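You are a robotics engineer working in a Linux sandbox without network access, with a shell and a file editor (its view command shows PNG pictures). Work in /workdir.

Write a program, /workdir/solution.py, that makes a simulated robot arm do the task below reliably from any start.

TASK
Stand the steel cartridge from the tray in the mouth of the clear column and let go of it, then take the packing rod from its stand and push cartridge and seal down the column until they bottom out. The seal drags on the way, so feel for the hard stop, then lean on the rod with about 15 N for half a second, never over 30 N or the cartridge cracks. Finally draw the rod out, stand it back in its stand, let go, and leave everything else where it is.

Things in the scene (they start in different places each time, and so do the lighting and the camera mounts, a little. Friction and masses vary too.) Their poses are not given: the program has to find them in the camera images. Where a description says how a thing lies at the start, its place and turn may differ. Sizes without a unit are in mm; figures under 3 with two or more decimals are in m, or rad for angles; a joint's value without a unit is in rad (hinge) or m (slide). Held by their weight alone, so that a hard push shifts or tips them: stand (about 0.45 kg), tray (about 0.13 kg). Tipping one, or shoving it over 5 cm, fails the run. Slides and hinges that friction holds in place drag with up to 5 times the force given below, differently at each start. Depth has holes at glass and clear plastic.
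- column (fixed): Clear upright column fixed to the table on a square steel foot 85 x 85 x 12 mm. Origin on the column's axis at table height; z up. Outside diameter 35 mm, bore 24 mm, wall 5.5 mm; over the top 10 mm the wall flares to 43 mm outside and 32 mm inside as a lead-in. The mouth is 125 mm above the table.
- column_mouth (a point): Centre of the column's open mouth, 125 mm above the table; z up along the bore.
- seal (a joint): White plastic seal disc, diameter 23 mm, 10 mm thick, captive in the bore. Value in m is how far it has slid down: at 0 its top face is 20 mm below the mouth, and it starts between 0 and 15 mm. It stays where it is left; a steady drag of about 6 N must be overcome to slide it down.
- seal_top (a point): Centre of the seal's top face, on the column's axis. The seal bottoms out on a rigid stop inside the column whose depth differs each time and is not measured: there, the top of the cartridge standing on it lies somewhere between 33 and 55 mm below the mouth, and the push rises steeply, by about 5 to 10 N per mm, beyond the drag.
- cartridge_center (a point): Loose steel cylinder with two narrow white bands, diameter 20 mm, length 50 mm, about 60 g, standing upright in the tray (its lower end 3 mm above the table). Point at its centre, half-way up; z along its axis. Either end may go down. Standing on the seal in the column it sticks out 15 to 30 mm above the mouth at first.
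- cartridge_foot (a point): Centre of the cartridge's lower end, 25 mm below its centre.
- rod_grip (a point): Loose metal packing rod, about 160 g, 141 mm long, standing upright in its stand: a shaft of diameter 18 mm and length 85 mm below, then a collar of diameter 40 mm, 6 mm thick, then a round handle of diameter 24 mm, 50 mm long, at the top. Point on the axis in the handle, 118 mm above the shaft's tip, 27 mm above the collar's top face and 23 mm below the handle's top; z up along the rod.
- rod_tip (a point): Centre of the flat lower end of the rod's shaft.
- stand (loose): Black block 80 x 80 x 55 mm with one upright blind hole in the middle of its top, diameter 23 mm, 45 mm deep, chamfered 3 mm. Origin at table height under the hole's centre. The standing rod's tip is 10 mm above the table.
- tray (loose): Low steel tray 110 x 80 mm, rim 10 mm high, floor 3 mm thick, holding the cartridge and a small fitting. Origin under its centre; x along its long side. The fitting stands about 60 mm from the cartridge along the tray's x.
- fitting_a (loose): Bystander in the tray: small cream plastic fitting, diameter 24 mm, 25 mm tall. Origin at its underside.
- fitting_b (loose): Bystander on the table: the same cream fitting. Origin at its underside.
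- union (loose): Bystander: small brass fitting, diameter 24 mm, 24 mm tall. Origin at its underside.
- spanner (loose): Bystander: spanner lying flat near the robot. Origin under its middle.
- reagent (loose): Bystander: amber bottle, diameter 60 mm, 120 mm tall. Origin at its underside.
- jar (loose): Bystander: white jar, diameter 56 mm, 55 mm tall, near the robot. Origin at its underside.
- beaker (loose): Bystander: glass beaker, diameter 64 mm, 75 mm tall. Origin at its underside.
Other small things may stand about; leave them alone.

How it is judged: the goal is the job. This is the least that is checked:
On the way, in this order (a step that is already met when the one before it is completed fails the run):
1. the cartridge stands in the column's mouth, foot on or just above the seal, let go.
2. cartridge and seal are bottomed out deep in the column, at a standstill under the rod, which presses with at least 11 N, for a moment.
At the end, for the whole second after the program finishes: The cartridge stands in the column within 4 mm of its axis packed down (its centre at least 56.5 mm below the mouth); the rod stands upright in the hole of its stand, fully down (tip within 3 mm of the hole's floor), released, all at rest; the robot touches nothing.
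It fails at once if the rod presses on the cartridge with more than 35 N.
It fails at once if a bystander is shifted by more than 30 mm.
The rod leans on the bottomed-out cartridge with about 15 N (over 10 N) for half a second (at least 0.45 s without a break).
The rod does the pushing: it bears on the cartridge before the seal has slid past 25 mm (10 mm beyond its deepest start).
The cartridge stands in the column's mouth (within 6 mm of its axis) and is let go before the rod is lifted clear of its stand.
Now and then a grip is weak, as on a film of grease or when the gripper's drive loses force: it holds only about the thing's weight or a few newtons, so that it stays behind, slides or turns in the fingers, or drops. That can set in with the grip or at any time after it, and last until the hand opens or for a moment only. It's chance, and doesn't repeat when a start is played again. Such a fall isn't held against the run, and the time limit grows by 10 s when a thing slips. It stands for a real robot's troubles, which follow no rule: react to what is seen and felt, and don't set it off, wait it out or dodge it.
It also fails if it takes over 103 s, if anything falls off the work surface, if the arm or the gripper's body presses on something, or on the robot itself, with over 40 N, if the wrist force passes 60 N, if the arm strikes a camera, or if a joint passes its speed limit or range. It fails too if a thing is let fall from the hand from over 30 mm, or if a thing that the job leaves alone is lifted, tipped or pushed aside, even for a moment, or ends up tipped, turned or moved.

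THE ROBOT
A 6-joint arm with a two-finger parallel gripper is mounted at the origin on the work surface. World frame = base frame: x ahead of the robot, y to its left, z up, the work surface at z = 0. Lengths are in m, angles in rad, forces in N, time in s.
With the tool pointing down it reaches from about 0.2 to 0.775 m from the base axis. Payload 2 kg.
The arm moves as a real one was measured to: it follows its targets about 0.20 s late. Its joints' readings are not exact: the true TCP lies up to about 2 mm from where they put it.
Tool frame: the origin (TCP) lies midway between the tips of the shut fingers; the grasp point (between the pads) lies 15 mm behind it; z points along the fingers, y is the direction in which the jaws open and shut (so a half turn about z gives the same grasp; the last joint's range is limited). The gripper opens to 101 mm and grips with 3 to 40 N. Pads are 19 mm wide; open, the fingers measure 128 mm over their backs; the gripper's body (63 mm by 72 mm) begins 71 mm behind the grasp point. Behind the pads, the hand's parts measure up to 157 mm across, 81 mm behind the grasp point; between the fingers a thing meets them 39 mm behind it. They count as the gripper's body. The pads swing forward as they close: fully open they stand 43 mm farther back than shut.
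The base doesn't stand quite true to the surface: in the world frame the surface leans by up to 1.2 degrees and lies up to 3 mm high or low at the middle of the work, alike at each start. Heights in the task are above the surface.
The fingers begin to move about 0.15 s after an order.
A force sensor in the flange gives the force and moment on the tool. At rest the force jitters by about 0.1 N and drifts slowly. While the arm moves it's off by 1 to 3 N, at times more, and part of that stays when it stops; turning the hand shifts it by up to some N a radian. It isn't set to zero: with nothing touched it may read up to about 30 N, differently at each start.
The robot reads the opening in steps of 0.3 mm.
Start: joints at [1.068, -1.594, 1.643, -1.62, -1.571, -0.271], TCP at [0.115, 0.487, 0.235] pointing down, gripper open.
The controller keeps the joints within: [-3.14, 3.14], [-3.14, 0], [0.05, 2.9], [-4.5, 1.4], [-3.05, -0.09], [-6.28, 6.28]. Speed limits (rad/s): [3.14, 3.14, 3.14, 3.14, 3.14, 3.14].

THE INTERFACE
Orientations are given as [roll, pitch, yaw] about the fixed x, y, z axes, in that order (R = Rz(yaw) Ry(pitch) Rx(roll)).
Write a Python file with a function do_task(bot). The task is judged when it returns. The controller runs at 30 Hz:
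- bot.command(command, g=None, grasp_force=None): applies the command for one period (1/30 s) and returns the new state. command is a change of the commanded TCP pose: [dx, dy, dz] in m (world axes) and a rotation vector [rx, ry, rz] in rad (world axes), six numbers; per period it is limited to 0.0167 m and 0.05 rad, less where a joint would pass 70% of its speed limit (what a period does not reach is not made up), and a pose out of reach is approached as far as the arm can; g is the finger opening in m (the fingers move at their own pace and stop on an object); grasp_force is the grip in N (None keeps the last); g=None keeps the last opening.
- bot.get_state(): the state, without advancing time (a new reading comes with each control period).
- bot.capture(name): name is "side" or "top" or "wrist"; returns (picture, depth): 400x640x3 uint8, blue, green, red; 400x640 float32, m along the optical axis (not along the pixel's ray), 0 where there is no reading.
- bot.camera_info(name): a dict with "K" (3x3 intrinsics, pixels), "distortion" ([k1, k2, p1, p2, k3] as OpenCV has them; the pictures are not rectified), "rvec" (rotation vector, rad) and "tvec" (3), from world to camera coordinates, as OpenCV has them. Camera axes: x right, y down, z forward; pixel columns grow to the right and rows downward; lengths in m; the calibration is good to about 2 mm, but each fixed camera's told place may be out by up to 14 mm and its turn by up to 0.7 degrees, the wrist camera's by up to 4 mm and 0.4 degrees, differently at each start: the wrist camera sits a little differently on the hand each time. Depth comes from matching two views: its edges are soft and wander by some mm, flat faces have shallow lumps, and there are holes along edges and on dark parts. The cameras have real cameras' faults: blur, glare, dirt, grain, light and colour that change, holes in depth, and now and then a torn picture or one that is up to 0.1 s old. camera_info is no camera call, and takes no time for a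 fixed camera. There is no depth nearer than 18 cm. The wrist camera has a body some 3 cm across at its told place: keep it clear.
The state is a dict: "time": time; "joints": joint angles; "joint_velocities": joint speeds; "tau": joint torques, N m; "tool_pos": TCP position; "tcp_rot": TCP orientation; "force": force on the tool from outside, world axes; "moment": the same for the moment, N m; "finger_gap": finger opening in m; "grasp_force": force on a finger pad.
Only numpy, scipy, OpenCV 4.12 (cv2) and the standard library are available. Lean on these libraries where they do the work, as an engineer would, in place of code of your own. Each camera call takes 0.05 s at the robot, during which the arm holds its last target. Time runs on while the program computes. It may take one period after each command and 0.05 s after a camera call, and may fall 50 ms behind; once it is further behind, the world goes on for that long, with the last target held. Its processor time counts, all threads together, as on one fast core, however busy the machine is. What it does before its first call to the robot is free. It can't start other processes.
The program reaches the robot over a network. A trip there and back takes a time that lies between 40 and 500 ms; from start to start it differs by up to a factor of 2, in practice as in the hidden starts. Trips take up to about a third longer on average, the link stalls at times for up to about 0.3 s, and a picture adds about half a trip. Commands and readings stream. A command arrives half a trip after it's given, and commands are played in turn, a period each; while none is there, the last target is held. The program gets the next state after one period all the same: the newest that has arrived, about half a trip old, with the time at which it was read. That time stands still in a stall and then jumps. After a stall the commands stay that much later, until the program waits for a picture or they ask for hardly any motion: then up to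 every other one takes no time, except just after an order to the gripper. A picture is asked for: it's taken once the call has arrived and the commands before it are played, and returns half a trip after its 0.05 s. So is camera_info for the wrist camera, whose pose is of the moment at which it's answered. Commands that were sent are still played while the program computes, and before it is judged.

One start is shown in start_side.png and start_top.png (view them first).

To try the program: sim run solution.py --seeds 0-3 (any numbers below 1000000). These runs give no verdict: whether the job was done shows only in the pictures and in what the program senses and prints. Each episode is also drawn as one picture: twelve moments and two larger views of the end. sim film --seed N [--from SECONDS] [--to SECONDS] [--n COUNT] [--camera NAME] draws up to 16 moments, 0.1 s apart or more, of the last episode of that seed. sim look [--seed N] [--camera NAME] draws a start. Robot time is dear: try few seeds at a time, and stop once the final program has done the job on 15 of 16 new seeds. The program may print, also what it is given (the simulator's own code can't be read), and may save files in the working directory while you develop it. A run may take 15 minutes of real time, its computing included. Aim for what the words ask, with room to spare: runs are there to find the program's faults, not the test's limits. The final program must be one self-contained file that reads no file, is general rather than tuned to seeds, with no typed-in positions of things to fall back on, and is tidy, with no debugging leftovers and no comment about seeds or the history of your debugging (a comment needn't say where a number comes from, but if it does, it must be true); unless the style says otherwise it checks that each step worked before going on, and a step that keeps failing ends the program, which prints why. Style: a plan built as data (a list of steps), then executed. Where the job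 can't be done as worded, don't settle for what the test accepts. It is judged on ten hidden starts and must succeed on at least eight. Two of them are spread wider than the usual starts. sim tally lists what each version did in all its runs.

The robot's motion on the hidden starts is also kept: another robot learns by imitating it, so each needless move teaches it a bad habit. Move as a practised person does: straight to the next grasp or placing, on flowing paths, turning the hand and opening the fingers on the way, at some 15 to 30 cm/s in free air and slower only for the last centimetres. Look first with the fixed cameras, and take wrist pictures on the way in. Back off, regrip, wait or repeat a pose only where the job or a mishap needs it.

View /workdir/start_side.png

View /workdir/start_top.png

```bash
cd /workdir; ls -la; sim --help; nproc; python3 -V; python3 -c "import matplotlib; print(matplotlib.__version__)"
```

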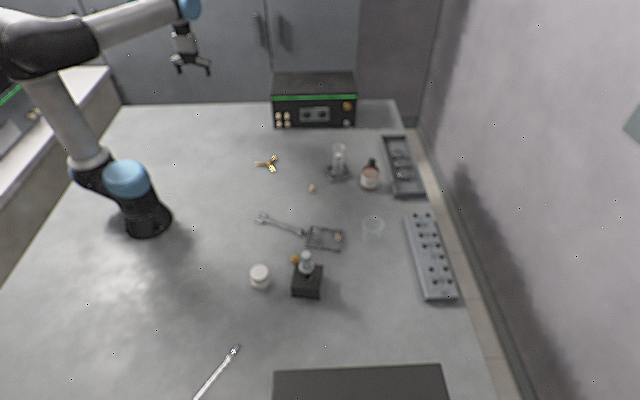

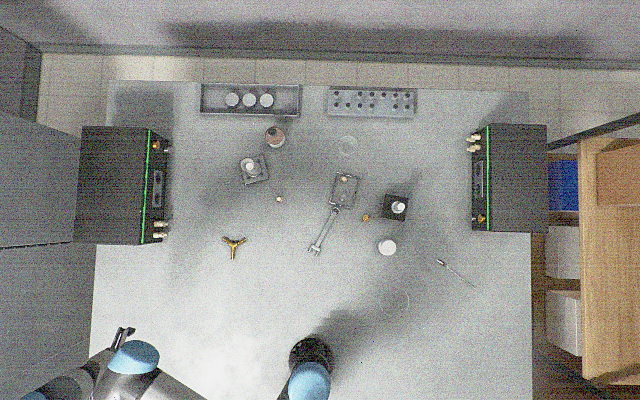

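```text
total 1008
drwxr-xr-x  3 agent agent   4096 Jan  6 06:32 .
drwxr-xr-x 23 root  root    4096 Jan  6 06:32 ..
drwxr-xr-x  2 agent agent   4096 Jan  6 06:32 pics
-rw-r--r--  1 agent agent 389018 Jan  1  1970 start_side.png
-rw-r--r--  1 agent agent 630685 Jan  1  1970 start_top.png
usage: sim [-h] {run,look,film,tally} ...

positional arguments:
  {run,look,film,tally}

options:
  -h, --help            show this help message and exit
4
Python 3.13.15
Traceback (most recent call last):
  File "<string>", line 1, in <module>
    import matplotlib; print(matplotlib.__version__)
    ^^^^^^^^^^^^^^^^^
ModuleNotFoundError: No module named 'matplotlib'
```

```bash
cd /workdir; ls pics; for c in run look film tally; do sim $c --help; done; sim tally
```

```text
usage: sim run [-h] [--seeds SEEDS] [--film] program

positional arguments:
  program

options:
  -h, --help     show this help message and exit
  --seeds SEEDS
  --film
usage: sim look [-h] [--seed SEED] [--camera CAMERA]

options:
  -h, --help       show this help message and exit
  --seed SEED
  --camera CAMERA
usage: sim film [-h] [--seed SEED] [--from START] [--to STOP] [--n N]
                [--camera CAMERA]

options:
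  -h, --help       show this help message and exit
  --seed SEED
  --from START
  --to STOP
  --n N
  --camera CAMERA
usage: sim tally [-h] [program]

positional arguments:
  program

options:
  -h, --help  show this help message and exit
no runs yet
```

```bash
cd /workdir; mkdir -p data dev; cat > dev/grab.py <<'E'
import numpy as np, pickle, time, os
def do_task(bot):
    out={}
    s=bot.get_state(); print(s)
    for n in ['top','side','wrist','top','side','top','side']:
        p,d=bot.capture(n); i=bot.camera_info(n)
        out.setdefault(n,[]).append((p,d,i)); print(n,bot.get_state()['time'])
    for n in out: print(n,out[n][0][2])
    out['state']=s
    k=len([f for f in os.listdir('/workdir/data') if f.startswith('g')])
    pickle.dump(out,open('/workdir/data/g%d_%d.pkl'%(k,os.getpid()),'wb'))
E
time sim run dev/grab.py --seeds 0; ls data pics; sim look --seed 1;  sim look --seed 1 --camera wrist
```

```text
seed 0: ran (3.43 s)
  peaks (forces smoothed over 0.04 s; joint_speed as a share of its limit): {'wrist_N': 0.04, 'joint_speed': 0.0}
  printed:
    {'time': 0.0, 'joints': array([ 1.067688, -1.593912,  1.643424, -1.6203  , -1.5708  , -0.271332]), 'joint_velocities': array([ 0.00074961, -0.00032129, -0.00145613, -0.00079841, -0.00117287,
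           -0.00024145]), 'tau': array([-3.78537755e-01, -2.07811218e+01, -2.25374260e+01, -2.46392037e+00,
           -3.14196509e-02,  1.67132246e-02]), 'tool_pos': array([0.11485431, 0.48661364, 0.23498785]), 'tcp_rot': array([3.14159135e+00, 9.00663092e-06, 1.33902000e+00]), 'force': array([  9.76156974,  18.37069494, -30.74596813]), 'moment': array([ 0.48196268, -0.5903056 , -0.19888154]), 'grasp_force': 0.0, 'finger_gap': 0.10073700000000001}
    top 0.2083
    side 0.5
    wrist 0.925
    top 1.2167
    side 1.5
    top 1.775
    side 2.0583
    top {'K': array([[366.35,   0.  , 321.98],
           [  0.  , 366.46, 193.03],
           [  0.  ,   0.  ,   1.  ]]), 'distortion': array([-0.0326 ,  0.03686, -0.00016, -0.00024, -0.01284]), 'rvec': array([ 2.16920893, -2.19708585,  0.09402983]), 'tvec': array([-0.00978023,  0.5854426 ,  1.19399834])}
    side {'K': array([[366.35,   0.  , 321.98],
           [  0.  , 366.46, 193.03],
           [  0.  ,   0.  ,   1.  ]]), 'distortion': array([-0.0326 ,  0.03686, -0.00016, -0.00024, -0.01284]), 'rvec': array([ 2.34584683, -0.05715871,  0.00394651]), 'tvec': array([-0.57103777,  0.08061671,  1.20136894])}
    wrist {'K': array([[604.5,   0. , 332.2],
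           [  0. , 604.5, 199. ],
           [  0. ,   0. ,   1. ]]), 'distortion': array([0.0327, 0.    , 0.    , 0.    , 0.    ]), 'rvec': array([-2.69389606,  0.31448257,  0.06946534]), 'tvec': array([0.00562519, 0.37118253, 0.62032594])}
1 run
data:
g0_903.pkl

pics:
picture: /workdir/pics/look_1.png
picture: /workdir/pics/look_2.png

real	0m10.884s
user	0m0.043s
sys	0m0.000s
```

View /workdir/pics/look_1.png

View /workdir/pics/look_2.png

```bash
cd /workdir; cat > dev/v.py <<'E'
import numpy as np, pickle, cv2, sys
from scipy.spatial.transform import Rotation as Ro
def cloud(d,i):
    v,u=np.mgrid[:400,:640]
    n=cv2.undistortPoints(np.stack([u,v],-1).reshape(-1,1,2).astype(np.float32),i['K'],i['distortion']).reshape(400,640,2)
    P=np.dstack([n*d[...,None],d]); R=cv2.Rodrigues(i['rvec'])[0]
    return (P-i['tvec'])@R
def hmap(p,d,i,lo=-.01,hi=.16):
    z=cloud(d,i)[...,2]
    c=cv2.applyColorMap(np.clip((z-lo)/(hi-lo)*255,0,255).astype(np.uint8),cv2.COLORMAP_TURBO); c[d==0]=0
    return c
if __name__=='__main__':
    o=pickle.load(open(sys.argv[1],'rb'))
    rows=[]
    for n,(x,y) in [('top',(200,100)),('side',(200,120))]:
        p,d,i=o[n][0]
        R=cv2.Rodrigues(i['rvec'])[0];print(n,-R.T@i['tvec'])
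        rows.append(np.hstack([cv2.resize(a[y:y+190,x:x+250],None,fx=3.5,fy=3.5,interpolation=cv2.INTER_CUBIC) for a in (p,hmap(p,d,i))]))
    cv2.imwrite('pics/v.png',np.vstack(rows))
    p,d,i=o['wrist'][0];s=o['state'];R=cv2.Rodrigues(i['rvec'])[0];Rt=Ro.from_euler('xyz',s['tcp_rot']).as_matrix()
    print(Rt.T@(-R.T@i['tvec']-s['tool_pos']),Rt.T@R.T)
E
python3 dev/v.py data/g0*
```

View /workdir/pics/v.png

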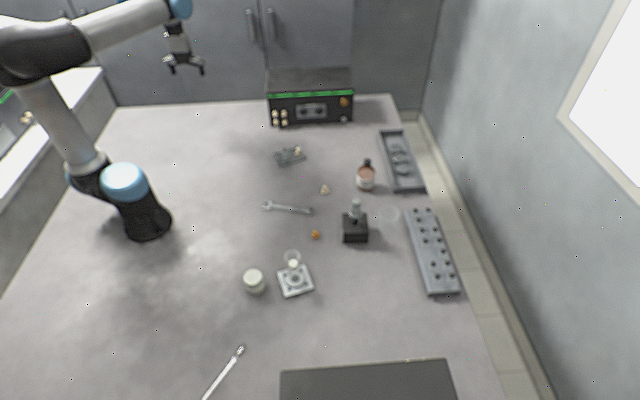

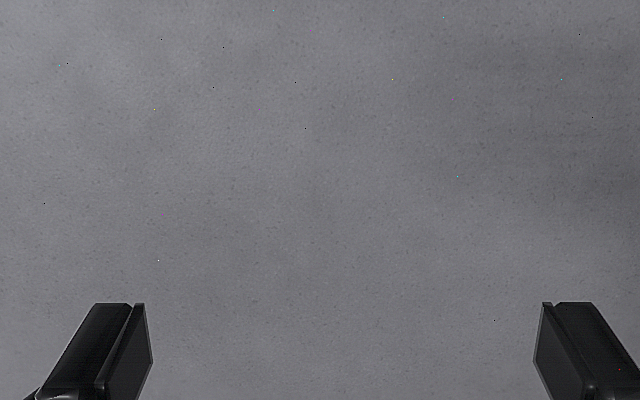

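```text
top [ 0.48766584 -0.00957298  1.23715849]
side [ 0.54937435 -0.82527101  0.89049767]
[ 0.09662538 -0.00503579 -0.17323116] [[-7.33425580e-04 -9.08336457e-01 -4.18239577e-01]
 [ 9.99999657e-01 -5.05540743e-04 -6.55663060e-04]
 [ 3.84125514e-04 -4.18239914e-01  9.08336516e-01]]
```

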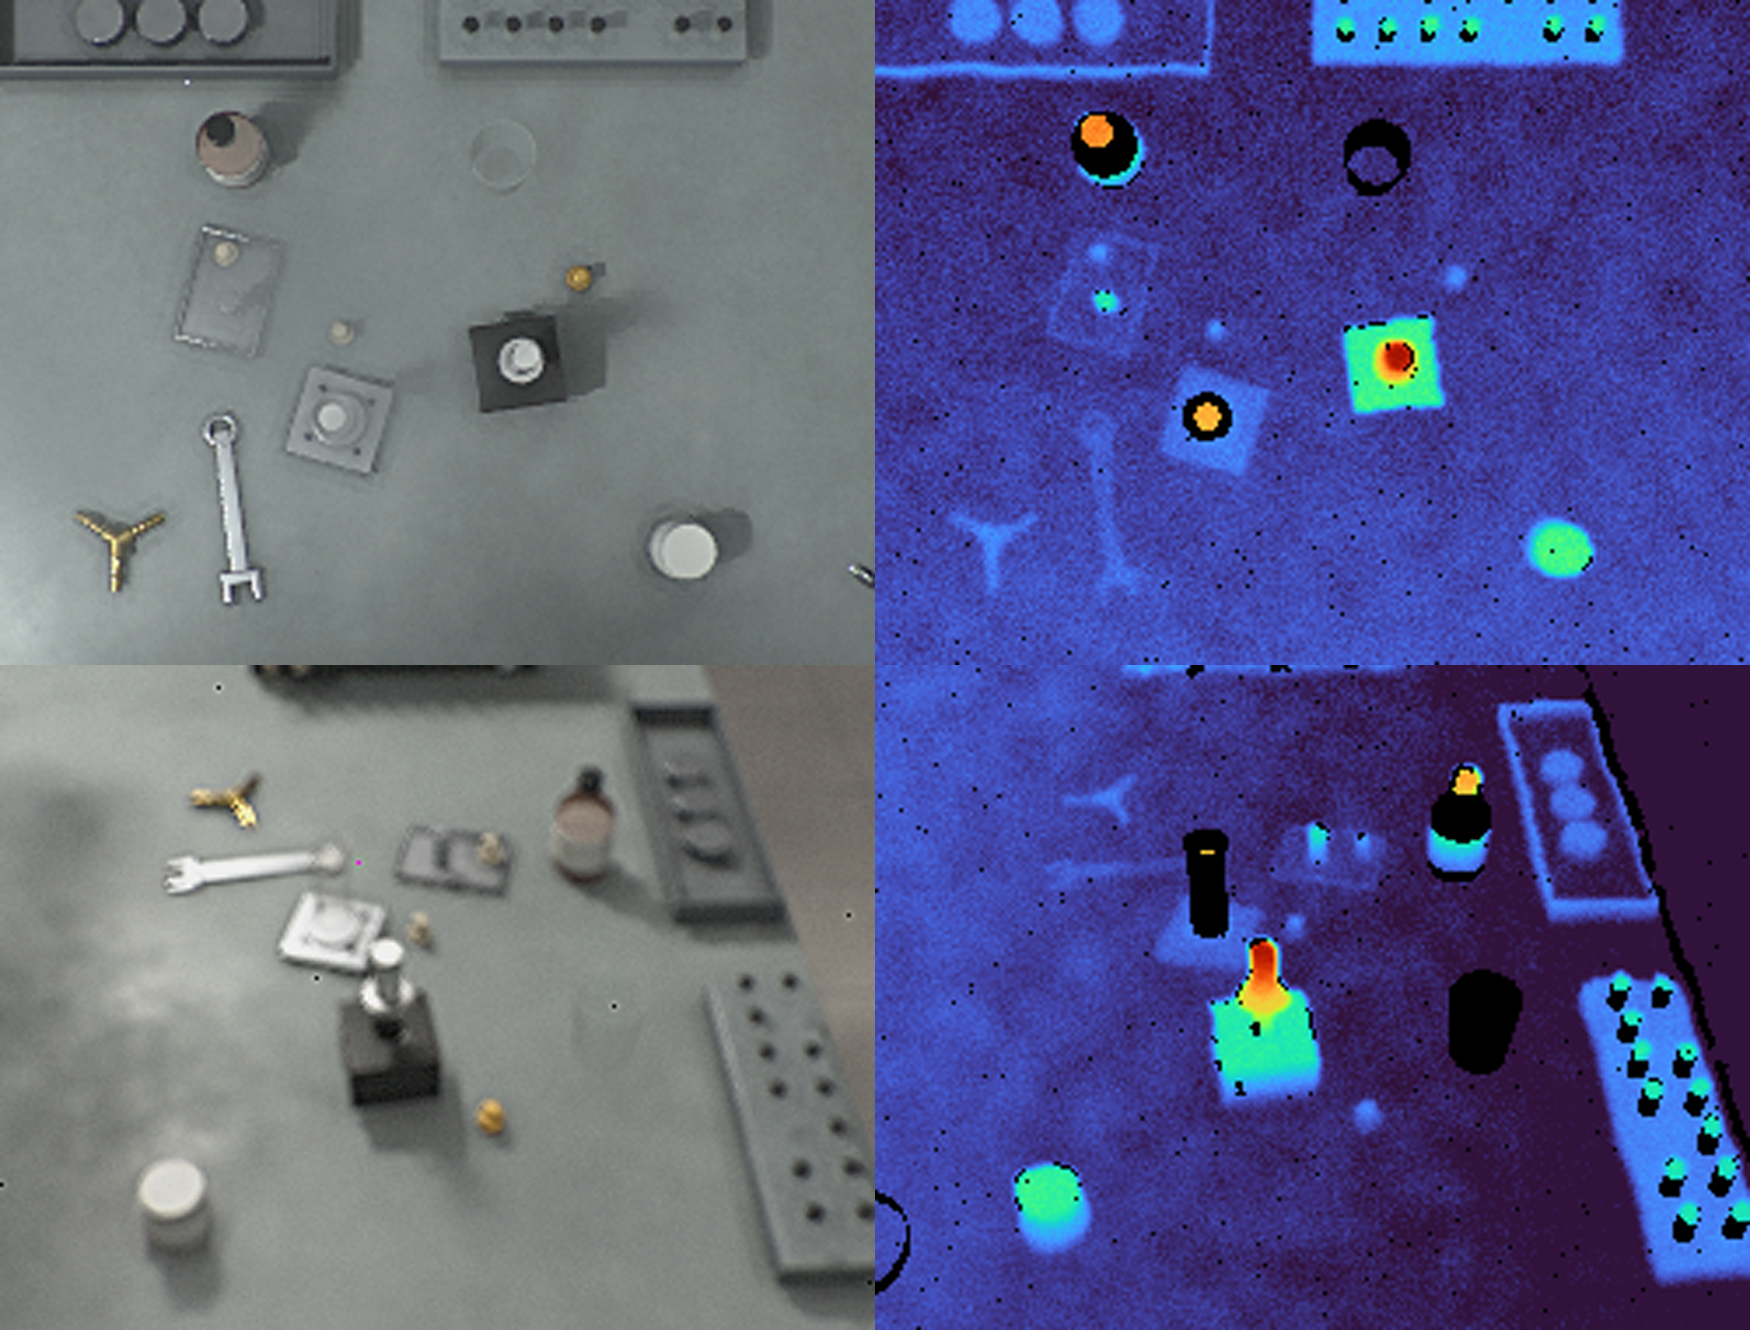

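```bash
cd /workdir; cat > dev/grab.py <<'E'
import numpy as np, pickle, time, os
def do_task(bot):
    out={}
    s=bot.get_state(); ts=[]
    for n in ['top','side','wrist']:
        p,d=bot.capture(n); ts.append(bot.get_state()['time']); i=bot.camera_info(n)
        out.setdefault(n,[]).append((p,d,i))
    out['state']=s
    f='/workdir/data/g_%d.pkl'%(time.time_ns()%10**9); print(f,ts,bot.get_state()['time'])
    pickle.dump(out,open(f,'wb'))
E
sim run dev/grab.py --seeds 1-12 | tee log.txt | grep -E "seed|data"
cat > dev/ren.py <<'E'
import re,os
seed=None
for l in open('log.txt'):
    m=re.match(r'seed (\d+)',l)
    if m: seed=int(m[1])
    m=re.search(r'(/workdir/data/(\w)_\d+\.pkl)',l)
    if m and os.path.exists(m[1]): os.rename(m[1],'data/%s%d.pkl'%(m[2],seed))
E
python3 dev/ren.py; mv data/g0_* data/g0.pkl; ls data
cat > dev/v2.py <<'E'
from v import *
T=[];S=[];W=[]
for k in range(12):
    o=pickle.load(open('data/g%d.pkl'%(k+1),'rb'))
    p,d,i=o['top'][0]; T.append(np.hstack([a[80:300,170:480] for a in (p,hmap(p,d,i))]))
    p,d,i=o['side'][0]; S.append(np.hstack([a[110:330,170:480] for a in (p,hmap(p,d,i))]))
    p,d,i=o['wrist'][0];s=o['state'];R=cv2.Rodrigues(i['rvec'])[0];Rt=Ro.from_euler('xyz',s['tcp_rot']).as_matrix()
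    print(np.round(Rt.T@(-R.T@i['tvec']-s['tool_pos']),4),np.round(Ro.from_matrix(Rt.T@R.T).as_euler('xyz',degrees=True),2), i['K'][:2].ravel(),s['finger_gap'],s['tool_pos'].round(3))
    W.append(p[270:])
g=lambda A,n:np.vstack([np.hstack(A[j:j+n]) for j in range(0,len(A),n)])
cv2.imwrite('pics/t.png',g(T,3));cv2.imwrite('pics/s.png',g(S,3));cv2.imwrite('pics/w.png',g(W,2))
E
python3 dev/v2.py
```

View /workdir/pics/t.png

View /workdir/pics/s.png

View /workdir/pics/w.png

```text
seed 1: ran (1.97 s)
    /workdir/data/g_516874618.pkl [0.15, 0.3333, 0.5167] 0.625
seed 2: ran (2.0 s)
    /workdir/data/g_34430965.pkl [0.1417, 0.35, 0.55] 0.65
seed 3: ran (1.95 s)
    /workdir/data/g_987408046.pkl [0.1417, 0.3333, 0.5167] 0.6083
seed 4: ran (1.96 s)
    /workdir/data/g_614189167.pkl [0.15, 0.3417, 0.525] 0.6167
seed 5: ran (2.03 s)
    /workdir/data/g_486641490.pkl [0.1583, 0.3667, 0.575] 0.6833
seed 6: ran (2.57 s)
    /workdir/data/g_942445207.pkl [0.2083, 0.5, 0.8083] 1.1833
seed 7: ran (2.0 s)
    /workdir/data/g_787195677.pkl [0.15, 0.35, 0.55] 0.65
seed 8: ran (2.02 s)
    /workdir/data/g_159809575.pkl [0.1667, 0.3667, 0.575] 0.675
seed 9: ran (2.43 s)
    /workdir/data/g_269198526.pkl [0.2167, 0.525, 0.8667] 1.05
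seed 10: ran (2.43 s)
    /workdir/data/g_202548776.pkl [0.2083, 0.4917, 0.7917] 1.05
seed 11: ran (2.35 s)
    /workdir/data/g_272171507.pkl [0.2167, 0.5083, 0.8083] 0.9667
seed 12: ran (2.16 s)
    /workdir/data/g_87688641.pkl [0.1833, 0.4333, 0.6667] 0.7917
g0.pkl
g1.pkl
g10.pkl
g11.pkl
g12.pkl
g2.pkl
g3.pkl
g4.pkl
g5.pkl
g6.pkl
g7.pkl
g8.pkl
g9.pkl
[ 0.0966 -0.005  -0.1732] [-2.472e+01 -2.000e-02  9.004e+01] [604.5   0.  332.2   0.  604.5 199. ] 0.10073700000000001 [0.115 0.487 0.235]
[ 0.0966 -0.005  -0.1732] [-2.472e+01 -2.000e-02  9.004e+01] [604.5   0.  332.2   0.  604.5 199. ] 0.10073700000000001 [0.115 0.487 0.235]
[ 0.0966 -0.005  -0.1732] [-2.472e+01 -2.000e-02  9.004e+01] [604.5   0.  332.2   0.  604.5 199. ] 0.10073700000000001 [0.115 0.487 0.235]
[ 0.0966 -0.005  -0.1732] [-2.472e+01 -2.000e-02  9.004e+01] [604.5   0.  332.2   0.  604.5 199. ] 0.10073700000000001 [0.115 0.487 0.235]
[ 0.0966 -0.005  -0.1732] [-2.473e+01 -2.000e-02  9.004e+01] [604.5   0.  332.2   0.  604.5 199. ] 0.10073700000000001 [0.115 0.487 0.235]
[ 0.0966 -0.005  -0.1732] [-2.472e+01 -2.000e-02  9.004e+01] [604.5   0.  332.2   0.  604.5 199. ] 0.10073700000000001 [0.115 0.487 0.235]
[ 0.0966 -0.005  -0.1732] [-2.473e+01 -2.000e-02  9.004e+01] [604.5   0.  332.2   0.  604.5 199. ] 0.10073700000000001 [0.115 0.487 0.235]
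[ 0.0966 -0.005  -0.1732] [-2.473e+01 -2.000e-02  9.004e+01] [604.5   0.  332.2   0.  604.5 199. ] 0.10073700000000001 [0.115 0.487 0.235]
[ 0.0966 -0.005  -0.1732] [-2.472e+01 -2.000e-02  9.004e+01] [604.5   0.  332.2   0.  604.5 199. ] 0.10073700000000001 [0.115 0.487 0.235]
[ 0.0966 -0.005  -0.1732] [-2.472e+01 -2.000e-02  9.004e+01] [604.5   0.  332.2   0.  604.5 199. ] 0.10073700000000001 [0.115 0.487 0.235]
[ 0.0966 -0.005  -0.1732] [-2.473e+01 -2.000e-02  9.004e+01] [604.5   0.  332.2   0.  604.5 199. ] 0.10073700000000001 [0.115 0.487 0.235]
[ 0.0966 -0.005  -0.1732] [-2.472e+01 -2.000e-02  9.004e+01] [604.5   0.  332.2   0.  604.5 199. ] 0.10073700000000001 [0.115 0.487 0.235]
```

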